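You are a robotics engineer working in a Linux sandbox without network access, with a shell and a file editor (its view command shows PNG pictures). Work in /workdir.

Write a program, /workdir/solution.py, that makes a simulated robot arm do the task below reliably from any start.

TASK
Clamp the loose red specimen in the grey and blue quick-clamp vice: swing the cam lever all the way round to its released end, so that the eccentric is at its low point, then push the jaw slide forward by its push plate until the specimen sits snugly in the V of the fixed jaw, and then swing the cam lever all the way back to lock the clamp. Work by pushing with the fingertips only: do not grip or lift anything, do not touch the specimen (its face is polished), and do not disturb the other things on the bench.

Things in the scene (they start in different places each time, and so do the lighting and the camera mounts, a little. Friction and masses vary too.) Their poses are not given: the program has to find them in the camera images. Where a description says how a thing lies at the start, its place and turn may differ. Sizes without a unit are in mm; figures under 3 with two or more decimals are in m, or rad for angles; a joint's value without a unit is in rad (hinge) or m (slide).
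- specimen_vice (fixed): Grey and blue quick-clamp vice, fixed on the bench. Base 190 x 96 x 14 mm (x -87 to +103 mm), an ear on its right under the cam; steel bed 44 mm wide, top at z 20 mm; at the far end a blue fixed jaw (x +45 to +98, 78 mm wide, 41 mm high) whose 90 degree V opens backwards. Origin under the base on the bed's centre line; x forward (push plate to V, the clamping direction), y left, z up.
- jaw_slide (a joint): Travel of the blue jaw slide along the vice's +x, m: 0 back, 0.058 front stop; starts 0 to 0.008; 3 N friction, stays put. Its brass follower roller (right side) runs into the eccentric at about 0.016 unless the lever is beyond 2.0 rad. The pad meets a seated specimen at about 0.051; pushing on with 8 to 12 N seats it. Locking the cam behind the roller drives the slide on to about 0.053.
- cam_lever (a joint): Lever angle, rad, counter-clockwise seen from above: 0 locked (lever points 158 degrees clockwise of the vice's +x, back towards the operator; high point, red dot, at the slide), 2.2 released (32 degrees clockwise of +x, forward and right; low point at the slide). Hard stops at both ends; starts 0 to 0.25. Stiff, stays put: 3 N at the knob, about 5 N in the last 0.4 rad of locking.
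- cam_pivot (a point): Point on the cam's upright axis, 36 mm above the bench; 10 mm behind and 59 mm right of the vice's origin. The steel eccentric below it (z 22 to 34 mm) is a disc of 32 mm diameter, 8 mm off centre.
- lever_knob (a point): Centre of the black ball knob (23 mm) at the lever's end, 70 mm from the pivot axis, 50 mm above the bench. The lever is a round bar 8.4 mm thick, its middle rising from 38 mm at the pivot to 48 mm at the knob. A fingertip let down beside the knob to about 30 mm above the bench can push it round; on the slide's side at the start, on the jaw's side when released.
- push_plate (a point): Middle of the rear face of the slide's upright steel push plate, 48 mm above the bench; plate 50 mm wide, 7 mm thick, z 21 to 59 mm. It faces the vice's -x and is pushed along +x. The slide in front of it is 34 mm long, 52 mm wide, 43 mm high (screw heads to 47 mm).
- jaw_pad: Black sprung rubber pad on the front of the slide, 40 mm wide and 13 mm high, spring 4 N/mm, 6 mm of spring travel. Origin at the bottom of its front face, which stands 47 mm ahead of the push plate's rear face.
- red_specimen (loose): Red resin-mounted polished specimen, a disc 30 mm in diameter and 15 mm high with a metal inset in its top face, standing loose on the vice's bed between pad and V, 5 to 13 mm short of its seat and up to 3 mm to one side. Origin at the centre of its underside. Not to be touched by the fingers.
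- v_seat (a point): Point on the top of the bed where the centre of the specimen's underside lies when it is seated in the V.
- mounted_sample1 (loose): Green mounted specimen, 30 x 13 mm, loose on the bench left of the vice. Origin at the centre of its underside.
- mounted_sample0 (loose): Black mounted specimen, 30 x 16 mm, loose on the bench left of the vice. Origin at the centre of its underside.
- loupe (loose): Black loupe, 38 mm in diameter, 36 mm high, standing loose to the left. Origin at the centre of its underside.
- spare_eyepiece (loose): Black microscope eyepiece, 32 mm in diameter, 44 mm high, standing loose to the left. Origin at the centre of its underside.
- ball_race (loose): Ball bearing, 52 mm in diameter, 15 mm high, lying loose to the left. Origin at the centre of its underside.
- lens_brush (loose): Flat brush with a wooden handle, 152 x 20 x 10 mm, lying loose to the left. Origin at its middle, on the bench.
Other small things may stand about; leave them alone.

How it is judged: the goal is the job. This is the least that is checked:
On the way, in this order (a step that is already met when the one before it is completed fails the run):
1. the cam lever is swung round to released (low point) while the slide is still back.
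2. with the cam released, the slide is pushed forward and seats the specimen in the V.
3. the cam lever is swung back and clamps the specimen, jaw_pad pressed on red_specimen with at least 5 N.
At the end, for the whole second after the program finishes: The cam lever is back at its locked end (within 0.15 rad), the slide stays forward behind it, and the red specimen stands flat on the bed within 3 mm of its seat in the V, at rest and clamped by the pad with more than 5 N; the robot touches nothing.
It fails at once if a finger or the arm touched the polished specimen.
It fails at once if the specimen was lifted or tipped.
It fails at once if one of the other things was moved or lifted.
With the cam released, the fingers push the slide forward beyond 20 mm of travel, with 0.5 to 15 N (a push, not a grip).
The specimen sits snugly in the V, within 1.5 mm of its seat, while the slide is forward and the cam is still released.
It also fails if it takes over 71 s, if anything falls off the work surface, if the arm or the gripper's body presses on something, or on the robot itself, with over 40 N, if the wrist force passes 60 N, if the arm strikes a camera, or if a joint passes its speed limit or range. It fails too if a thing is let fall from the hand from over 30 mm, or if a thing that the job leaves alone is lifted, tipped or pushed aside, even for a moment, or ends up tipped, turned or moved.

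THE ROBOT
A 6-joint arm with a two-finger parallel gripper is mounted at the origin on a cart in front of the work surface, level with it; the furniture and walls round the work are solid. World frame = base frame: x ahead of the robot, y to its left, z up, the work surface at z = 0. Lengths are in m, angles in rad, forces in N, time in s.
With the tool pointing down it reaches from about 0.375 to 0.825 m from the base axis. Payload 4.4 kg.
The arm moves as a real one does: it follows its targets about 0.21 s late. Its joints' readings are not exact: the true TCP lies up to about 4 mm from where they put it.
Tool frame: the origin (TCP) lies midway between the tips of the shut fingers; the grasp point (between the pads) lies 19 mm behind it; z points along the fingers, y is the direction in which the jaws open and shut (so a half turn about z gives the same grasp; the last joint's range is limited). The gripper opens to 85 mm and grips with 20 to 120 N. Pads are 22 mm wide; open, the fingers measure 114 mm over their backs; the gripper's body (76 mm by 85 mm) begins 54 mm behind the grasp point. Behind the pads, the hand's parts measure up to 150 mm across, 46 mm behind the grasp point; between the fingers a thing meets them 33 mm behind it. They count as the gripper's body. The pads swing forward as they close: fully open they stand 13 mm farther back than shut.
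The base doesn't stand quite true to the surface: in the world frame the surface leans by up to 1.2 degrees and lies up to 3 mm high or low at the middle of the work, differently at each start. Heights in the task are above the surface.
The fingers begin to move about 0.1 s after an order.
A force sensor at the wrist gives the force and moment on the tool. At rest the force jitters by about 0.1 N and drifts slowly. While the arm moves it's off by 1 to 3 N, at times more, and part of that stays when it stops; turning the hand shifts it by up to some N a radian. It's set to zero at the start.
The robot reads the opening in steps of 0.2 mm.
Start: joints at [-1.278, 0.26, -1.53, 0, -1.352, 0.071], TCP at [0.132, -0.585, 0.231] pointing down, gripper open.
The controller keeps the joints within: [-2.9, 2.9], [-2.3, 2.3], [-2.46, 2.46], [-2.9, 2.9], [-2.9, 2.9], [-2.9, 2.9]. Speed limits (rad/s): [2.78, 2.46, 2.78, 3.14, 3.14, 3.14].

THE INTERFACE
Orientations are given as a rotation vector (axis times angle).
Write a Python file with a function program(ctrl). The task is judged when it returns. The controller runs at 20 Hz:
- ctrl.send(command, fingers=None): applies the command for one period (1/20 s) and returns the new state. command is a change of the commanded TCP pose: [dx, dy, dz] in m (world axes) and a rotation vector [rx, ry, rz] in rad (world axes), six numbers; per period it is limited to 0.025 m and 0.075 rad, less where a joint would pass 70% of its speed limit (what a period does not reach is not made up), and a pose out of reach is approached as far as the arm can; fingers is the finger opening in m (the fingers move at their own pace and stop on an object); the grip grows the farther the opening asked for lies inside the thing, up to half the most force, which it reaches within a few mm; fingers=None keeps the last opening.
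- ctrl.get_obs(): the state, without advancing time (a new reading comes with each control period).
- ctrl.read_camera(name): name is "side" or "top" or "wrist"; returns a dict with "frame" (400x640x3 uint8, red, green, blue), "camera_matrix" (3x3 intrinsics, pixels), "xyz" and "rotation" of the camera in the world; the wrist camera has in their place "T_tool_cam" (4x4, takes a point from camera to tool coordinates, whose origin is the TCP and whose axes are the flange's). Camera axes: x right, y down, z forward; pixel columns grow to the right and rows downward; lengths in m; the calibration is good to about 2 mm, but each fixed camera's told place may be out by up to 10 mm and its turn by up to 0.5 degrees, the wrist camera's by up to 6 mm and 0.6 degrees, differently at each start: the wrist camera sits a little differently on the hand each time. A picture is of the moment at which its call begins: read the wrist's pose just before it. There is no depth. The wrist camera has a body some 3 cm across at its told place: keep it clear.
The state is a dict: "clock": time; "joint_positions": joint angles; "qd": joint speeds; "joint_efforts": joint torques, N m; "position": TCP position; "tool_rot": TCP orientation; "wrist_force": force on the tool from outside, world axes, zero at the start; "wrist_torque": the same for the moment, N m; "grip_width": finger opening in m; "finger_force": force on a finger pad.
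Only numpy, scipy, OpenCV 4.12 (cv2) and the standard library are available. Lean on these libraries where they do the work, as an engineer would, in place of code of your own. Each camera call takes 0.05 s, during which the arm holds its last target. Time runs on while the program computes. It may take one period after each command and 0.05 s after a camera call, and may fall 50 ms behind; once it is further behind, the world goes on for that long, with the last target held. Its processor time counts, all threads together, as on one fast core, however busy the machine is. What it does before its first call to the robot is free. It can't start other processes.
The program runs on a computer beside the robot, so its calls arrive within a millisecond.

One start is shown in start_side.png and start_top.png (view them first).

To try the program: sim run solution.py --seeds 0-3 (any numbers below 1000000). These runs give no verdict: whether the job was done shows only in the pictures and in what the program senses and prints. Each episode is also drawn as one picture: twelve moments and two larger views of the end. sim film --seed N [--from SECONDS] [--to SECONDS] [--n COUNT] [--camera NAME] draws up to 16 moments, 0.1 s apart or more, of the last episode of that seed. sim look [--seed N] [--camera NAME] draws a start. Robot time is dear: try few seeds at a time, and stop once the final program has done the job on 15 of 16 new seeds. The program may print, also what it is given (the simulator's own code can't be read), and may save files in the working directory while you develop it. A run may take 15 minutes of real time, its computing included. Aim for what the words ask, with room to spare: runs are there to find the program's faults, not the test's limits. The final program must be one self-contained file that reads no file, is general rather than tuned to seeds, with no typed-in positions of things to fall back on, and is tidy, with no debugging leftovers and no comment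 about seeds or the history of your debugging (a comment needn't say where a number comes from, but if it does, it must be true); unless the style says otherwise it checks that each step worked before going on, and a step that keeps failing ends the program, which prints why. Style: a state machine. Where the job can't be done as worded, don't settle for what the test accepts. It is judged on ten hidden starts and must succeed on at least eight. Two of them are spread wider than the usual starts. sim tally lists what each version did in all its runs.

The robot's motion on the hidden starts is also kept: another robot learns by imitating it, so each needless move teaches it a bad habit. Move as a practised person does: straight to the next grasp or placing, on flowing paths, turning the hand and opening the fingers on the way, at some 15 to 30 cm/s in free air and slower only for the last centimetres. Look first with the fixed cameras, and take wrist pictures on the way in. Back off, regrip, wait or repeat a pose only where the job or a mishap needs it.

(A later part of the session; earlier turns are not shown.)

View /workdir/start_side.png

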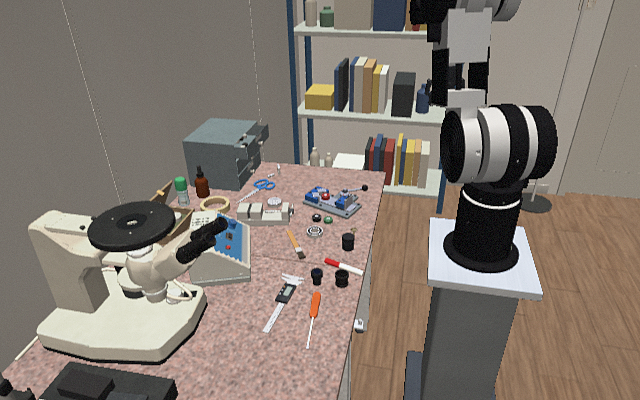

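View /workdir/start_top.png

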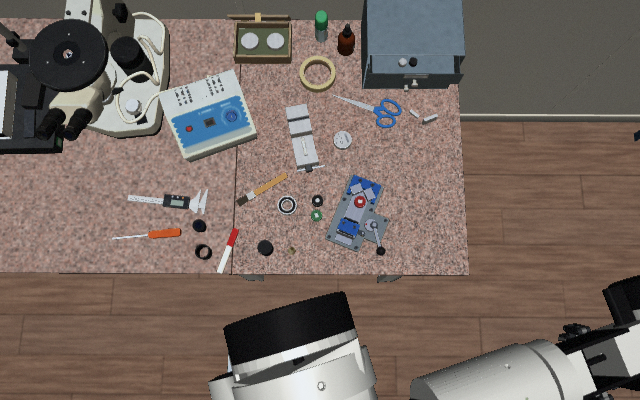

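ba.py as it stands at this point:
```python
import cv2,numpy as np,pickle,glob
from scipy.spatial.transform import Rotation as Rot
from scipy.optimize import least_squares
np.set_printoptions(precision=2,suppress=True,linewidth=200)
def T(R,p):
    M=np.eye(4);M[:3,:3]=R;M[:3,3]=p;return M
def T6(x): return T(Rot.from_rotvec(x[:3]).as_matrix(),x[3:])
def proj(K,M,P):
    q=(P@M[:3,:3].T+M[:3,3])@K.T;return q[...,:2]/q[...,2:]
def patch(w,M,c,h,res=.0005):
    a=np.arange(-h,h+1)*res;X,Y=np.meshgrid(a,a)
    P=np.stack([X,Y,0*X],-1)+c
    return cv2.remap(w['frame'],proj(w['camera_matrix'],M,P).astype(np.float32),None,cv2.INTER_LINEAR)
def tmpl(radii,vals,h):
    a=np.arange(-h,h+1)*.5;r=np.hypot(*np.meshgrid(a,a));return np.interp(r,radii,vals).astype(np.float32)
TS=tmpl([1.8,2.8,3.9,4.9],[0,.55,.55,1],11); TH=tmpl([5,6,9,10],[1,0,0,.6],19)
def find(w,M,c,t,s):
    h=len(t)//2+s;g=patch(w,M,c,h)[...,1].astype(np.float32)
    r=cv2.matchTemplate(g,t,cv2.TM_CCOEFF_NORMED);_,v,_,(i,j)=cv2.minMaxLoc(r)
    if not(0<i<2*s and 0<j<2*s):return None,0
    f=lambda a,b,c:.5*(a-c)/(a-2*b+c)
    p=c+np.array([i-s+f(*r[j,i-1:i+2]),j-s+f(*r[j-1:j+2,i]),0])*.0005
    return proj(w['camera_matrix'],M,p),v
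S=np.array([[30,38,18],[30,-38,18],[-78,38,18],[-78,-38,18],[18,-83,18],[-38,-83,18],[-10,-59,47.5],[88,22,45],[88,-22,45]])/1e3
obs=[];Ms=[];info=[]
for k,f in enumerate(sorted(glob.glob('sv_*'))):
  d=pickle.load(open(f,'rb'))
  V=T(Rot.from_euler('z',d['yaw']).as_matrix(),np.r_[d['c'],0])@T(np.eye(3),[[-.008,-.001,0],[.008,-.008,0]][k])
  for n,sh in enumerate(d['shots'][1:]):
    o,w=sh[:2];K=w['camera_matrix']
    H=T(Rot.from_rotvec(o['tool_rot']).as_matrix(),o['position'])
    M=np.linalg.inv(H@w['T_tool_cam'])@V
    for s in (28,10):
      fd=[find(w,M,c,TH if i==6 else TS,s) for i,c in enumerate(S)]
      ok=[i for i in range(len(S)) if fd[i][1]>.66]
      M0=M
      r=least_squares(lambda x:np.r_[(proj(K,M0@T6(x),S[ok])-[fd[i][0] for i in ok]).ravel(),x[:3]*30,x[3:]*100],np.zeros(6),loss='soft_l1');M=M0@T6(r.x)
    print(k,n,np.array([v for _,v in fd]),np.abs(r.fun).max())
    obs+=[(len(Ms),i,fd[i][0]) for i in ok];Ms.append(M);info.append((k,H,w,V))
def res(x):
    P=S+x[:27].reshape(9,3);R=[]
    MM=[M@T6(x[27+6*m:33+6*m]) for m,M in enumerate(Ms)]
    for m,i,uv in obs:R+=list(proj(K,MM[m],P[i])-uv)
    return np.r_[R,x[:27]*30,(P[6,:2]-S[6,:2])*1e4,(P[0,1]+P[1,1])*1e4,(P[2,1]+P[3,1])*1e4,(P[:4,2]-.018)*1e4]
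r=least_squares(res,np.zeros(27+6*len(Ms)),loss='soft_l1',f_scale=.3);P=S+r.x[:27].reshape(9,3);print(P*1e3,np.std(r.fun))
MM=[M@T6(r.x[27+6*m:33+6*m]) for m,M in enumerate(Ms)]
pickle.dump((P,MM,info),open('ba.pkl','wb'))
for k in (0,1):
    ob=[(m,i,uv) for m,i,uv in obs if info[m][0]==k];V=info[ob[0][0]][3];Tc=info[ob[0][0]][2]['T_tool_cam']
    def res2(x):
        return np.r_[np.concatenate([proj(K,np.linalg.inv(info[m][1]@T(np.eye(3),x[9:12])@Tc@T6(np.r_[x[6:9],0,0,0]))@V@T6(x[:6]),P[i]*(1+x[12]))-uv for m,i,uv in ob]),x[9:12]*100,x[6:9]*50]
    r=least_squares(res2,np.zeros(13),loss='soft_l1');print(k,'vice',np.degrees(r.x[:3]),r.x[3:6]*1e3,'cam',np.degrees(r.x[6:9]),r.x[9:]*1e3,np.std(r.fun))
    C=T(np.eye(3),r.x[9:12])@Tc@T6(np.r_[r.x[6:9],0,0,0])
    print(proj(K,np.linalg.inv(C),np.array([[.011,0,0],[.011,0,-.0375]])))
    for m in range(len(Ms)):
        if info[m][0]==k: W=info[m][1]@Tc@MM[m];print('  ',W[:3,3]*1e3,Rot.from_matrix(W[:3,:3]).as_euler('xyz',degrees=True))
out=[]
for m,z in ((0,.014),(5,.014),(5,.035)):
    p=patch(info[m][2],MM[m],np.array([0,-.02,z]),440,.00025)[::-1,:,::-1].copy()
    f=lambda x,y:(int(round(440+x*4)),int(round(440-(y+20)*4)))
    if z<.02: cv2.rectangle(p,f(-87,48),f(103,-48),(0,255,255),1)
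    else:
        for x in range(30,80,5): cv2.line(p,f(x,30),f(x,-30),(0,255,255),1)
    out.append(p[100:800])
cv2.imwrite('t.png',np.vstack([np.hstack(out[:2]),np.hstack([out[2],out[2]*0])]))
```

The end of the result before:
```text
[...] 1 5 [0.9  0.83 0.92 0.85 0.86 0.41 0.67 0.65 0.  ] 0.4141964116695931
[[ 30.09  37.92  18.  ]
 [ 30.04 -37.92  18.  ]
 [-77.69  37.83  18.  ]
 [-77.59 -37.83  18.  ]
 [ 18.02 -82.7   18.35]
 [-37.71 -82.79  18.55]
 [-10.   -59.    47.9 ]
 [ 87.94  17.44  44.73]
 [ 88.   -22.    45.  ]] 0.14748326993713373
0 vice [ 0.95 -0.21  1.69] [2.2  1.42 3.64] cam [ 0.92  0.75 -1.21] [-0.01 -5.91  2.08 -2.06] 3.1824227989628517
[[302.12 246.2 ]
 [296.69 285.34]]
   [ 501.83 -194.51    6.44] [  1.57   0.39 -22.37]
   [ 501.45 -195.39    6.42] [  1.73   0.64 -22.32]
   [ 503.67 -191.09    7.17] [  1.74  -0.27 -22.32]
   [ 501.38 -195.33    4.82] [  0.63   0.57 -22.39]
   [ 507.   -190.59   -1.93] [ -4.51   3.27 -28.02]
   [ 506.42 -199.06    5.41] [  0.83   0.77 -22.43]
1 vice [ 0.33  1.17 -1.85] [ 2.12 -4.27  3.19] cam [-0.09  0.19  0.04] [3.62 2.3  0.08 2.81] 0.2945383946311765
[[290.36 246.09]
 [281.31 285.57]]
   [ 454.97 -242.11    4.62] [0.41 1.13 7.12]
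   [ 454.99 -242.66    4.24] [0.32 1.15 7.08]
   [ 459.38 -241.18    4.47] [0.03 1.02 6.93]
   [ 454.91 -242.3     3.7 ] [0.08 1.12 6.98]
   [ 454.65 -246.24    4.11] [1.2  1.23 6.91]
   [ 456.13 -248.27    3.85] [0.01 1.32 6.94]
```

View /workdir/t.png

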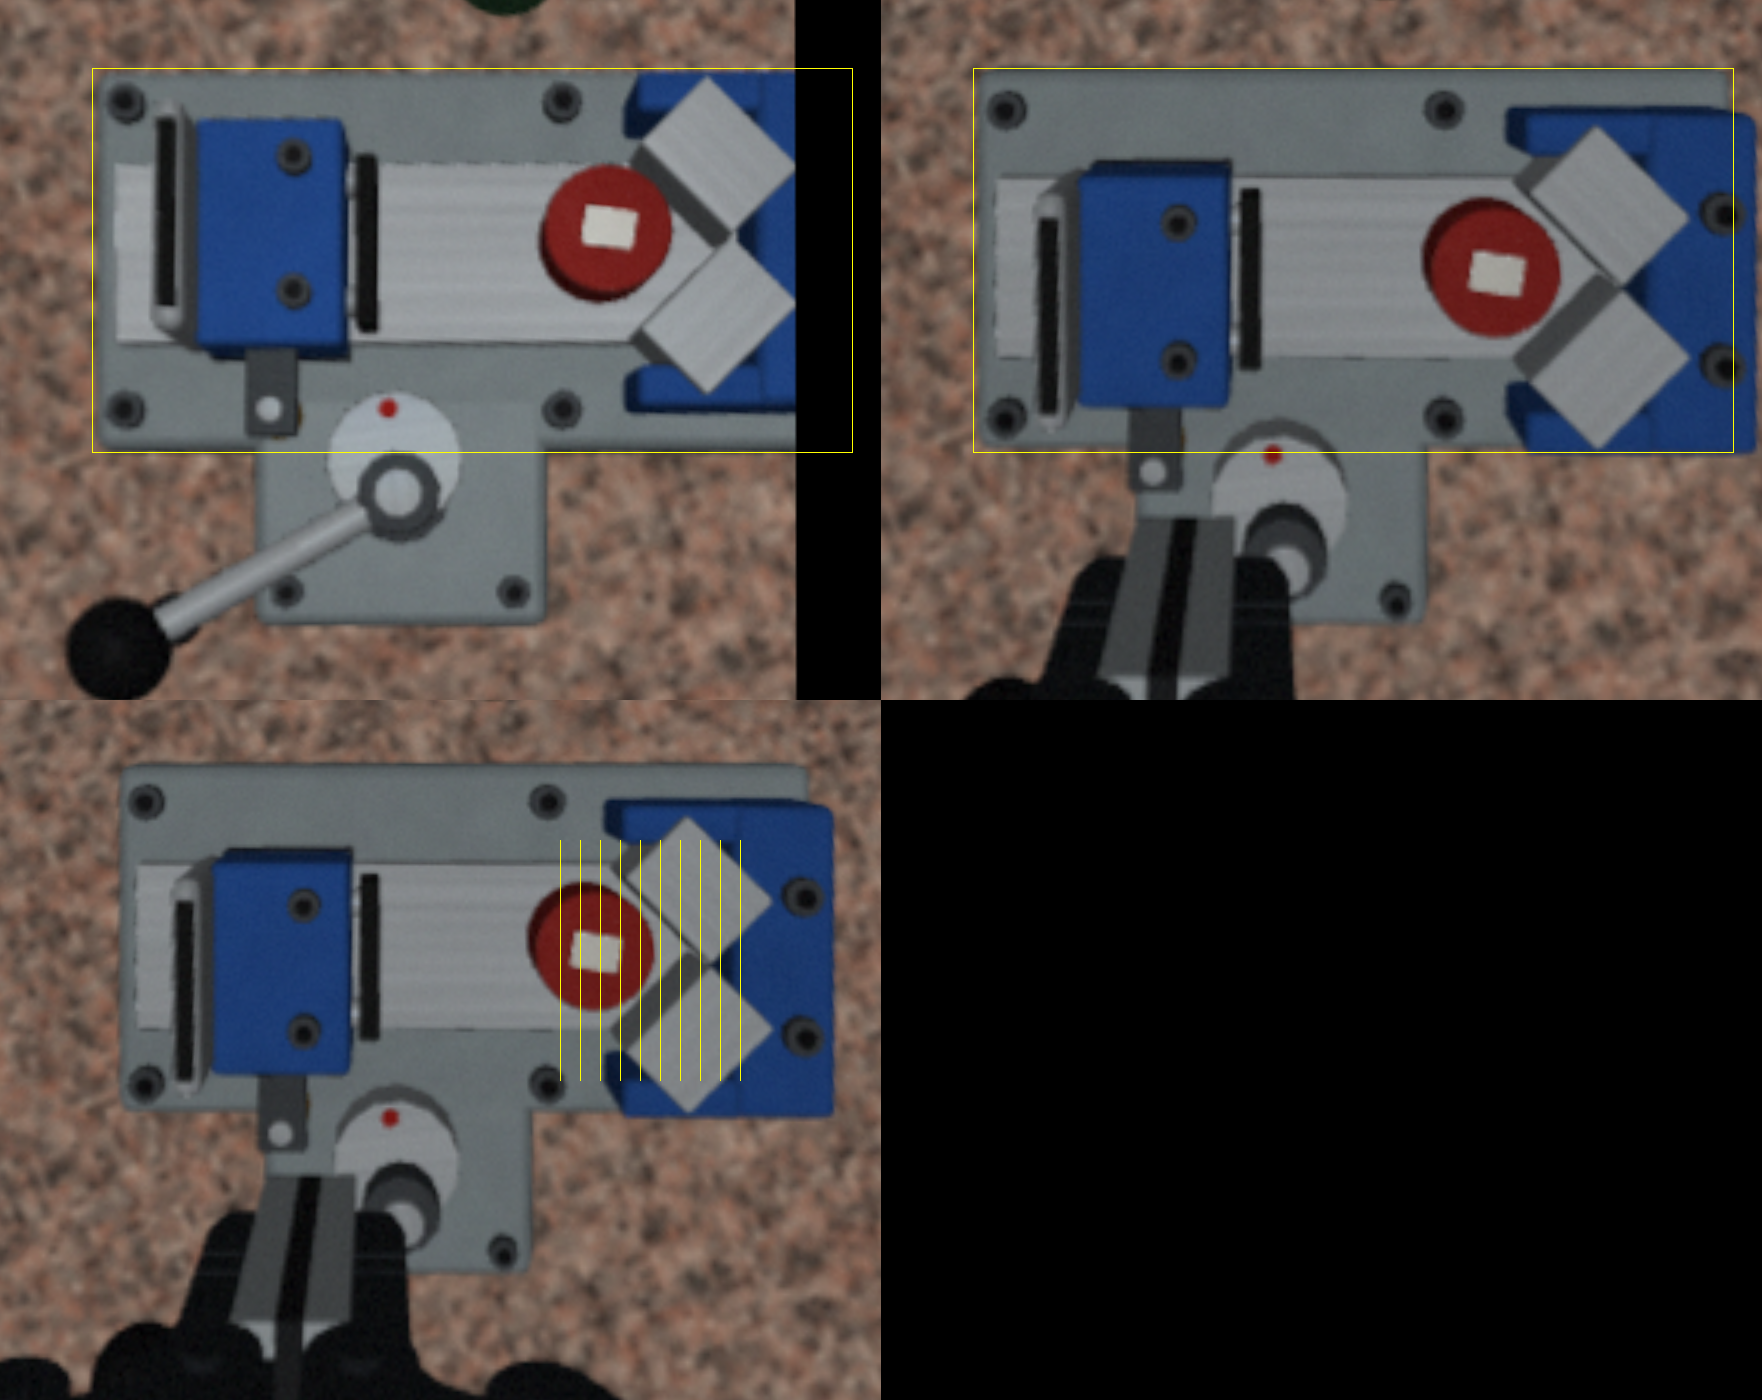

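```bash
cd /workdir; python3 - <<'E'
s=open('ba.py').read()
s=s.replace("    o,w=sh[:2]","    if n==4: continue\n    o,w=sh[:2]").replace("if fd[i][1]>.66","if fd[i][1]>.66 and i<7").replace("(5,.014),(5,.035)","(4,.014),(4,.035)")
s=s[:s.index('out=[]')]
s+='''
for m in range(len(Ms)):
    out=[]
    for z in (.014,.012):
      for c,ax in (([-.087,0.028,z],0),([-.087,-0.03,z],0),([-.01,.048,z],1),([-.06,-.048,z],1),([.05,-.048,z],1),([.103,.044,z],0)):
        p=patch(info[m][2],MM[m],np.array(c),20,.0002).astype(float); q=(p[...,0]-p[...,2])
        pr=q[12:29].mean(0) if ax==0 else q[:,:].mean(1)
        g=np.abs(np.gradient(pr))**3; out.append(c[ax]*1e3+(g@np.arange(-20,21))/g.sum()*.2)
    print(m,np.array(out))
'''
open('ba.py','w').write(s)
E
python3 ba.py 2>&1 | tail -40
```

```text
1 0 [0.86 0.92 0.89 0.93 0.97 0.83 0.86 0.   0.  ] 0.5150150365985269
1 1 [0.78 0.89 0.81 0.91 0.96 0.81 0.85 0.   0.  ] 0.9311294727314134
1 2 [0.   0.   0.   0.85 0.87 0.94 0.73 0.   0.  ] 1.030500857806942
1 3 [0.86 0.86 0.88 0.89 0.9  0.   0.75 0.   0.  ] 0.2541461858637035
1 5 [0.9  0.83 0.92 0.85 0.86 0.41 0.67 0.65 0.  ] 0.4141964116695931
[[ 30.06  37.96  18.  ]
 [ 30.1  -37.96  18.  ]
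 [-77.79  37.89  18.  ]
 [-77.77 -37.89  18.  ]
 [ 18.06 -82.83  18.45]
 [-37.79 -82.94  18.67]
 [-10.   -59.    48.01]
 [ 88.    22.    45.  ]
 [ 88.   -22.    45.  ]] 0.1530345855716473
0 vice [0.99 0.23 0.54] [ 3.72 -0.36  3.63] cam [0.17 0.78 0.02] [ 3.74 -5.4   0.15  5.01] 0.275741843721572
[[302.13 247.74]
 [297.48 287.4 ]]
   [ 501.92 -194.38    5.99] [  1.74   0.35 -22.38]
   [ 501.54 -195.28    6.05] [  1.88   0.58 -22.34]
   [ 503.91 -190.9     6.78] [  1.83  -0.29 -22.34]
   [ 501.43 -195.3     4.56] [  0.83   0.53 -22.4 ]
   [ 506.43 -199.1     5.18] [  0.98   0.77 -22.44]
1 vice [ 0.1   1.1  -1.79] [ 2.59 -4.12  1.92] cam [-0.03  0.33  0.01] [3.78 1.77 0.01 6.63] 0.20424182362565113
[[290.64 246.62]
 [281.87 286.16]]
   [ 455.01 -241.95    4.15] [0.57 1.1  7.11]
   [ 455.03 -242.52    3.88] [0.47 1.12 7.07]
   [ 459.54 -240.88    4.15] [0.2  0.97 6.91]
   [ 454.96 -242.25    3.43] [0.26 1.08 6.97]
   [ 456.2  -248.31    3.57] [0.15 1.29 6.94]
0 [-85.8  -86.42  47.16 -48.19 -47.97    nan -86.34 -86.96  47.9  -48.1  -47.89    nan]
1 [-85.53 -85.81  46.8  -48.2  -48.3     nan -86.27 -86.53  47.76 -48.06 -48.19    nan]
2 [-87.16 -86.94  46.26 -50.62 -50.65 106.52 -89.76 -86.97  47.84 -49.94 -49.98 106.47]
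3 [-85.99 -85.8   47.56 -47.28 -47.59    nan -86.77 -86.54  48.07 -47.67 -47.98    nan]
4 [-86.19 -86.18  48.33 -47.13 -47.68 102.   -86.74 -86.71  48.22 -47.98 -48.37 102.93]
5 [-85.97 -86.22  46.96 -48.12 -48.34    nan -86.36 -86.63  47.7  -48.02 -48.25    nan]
6 [-85.99 -86.02  46.94 -48.38 -48.3     nan -86.49 -86.59  47.9  -48.25 -48.16    nan]
7 [-86.63 -86.37  47.28 -50.69 -50.23 103.22 -88.16 -86.46  48.96 -50.   -49.54  99.8 ]
8 [-86.1  -85.95  47.32 -47.43 -47.68    nan -86.69 -86.54  47.82 -47.84 -48.06    nan]
9 [-86.23 -86.16  48.45 -46.8  -47.45 102.27 -86.66 -86.56  48.31 -47.7  -48.26 103.27]
```

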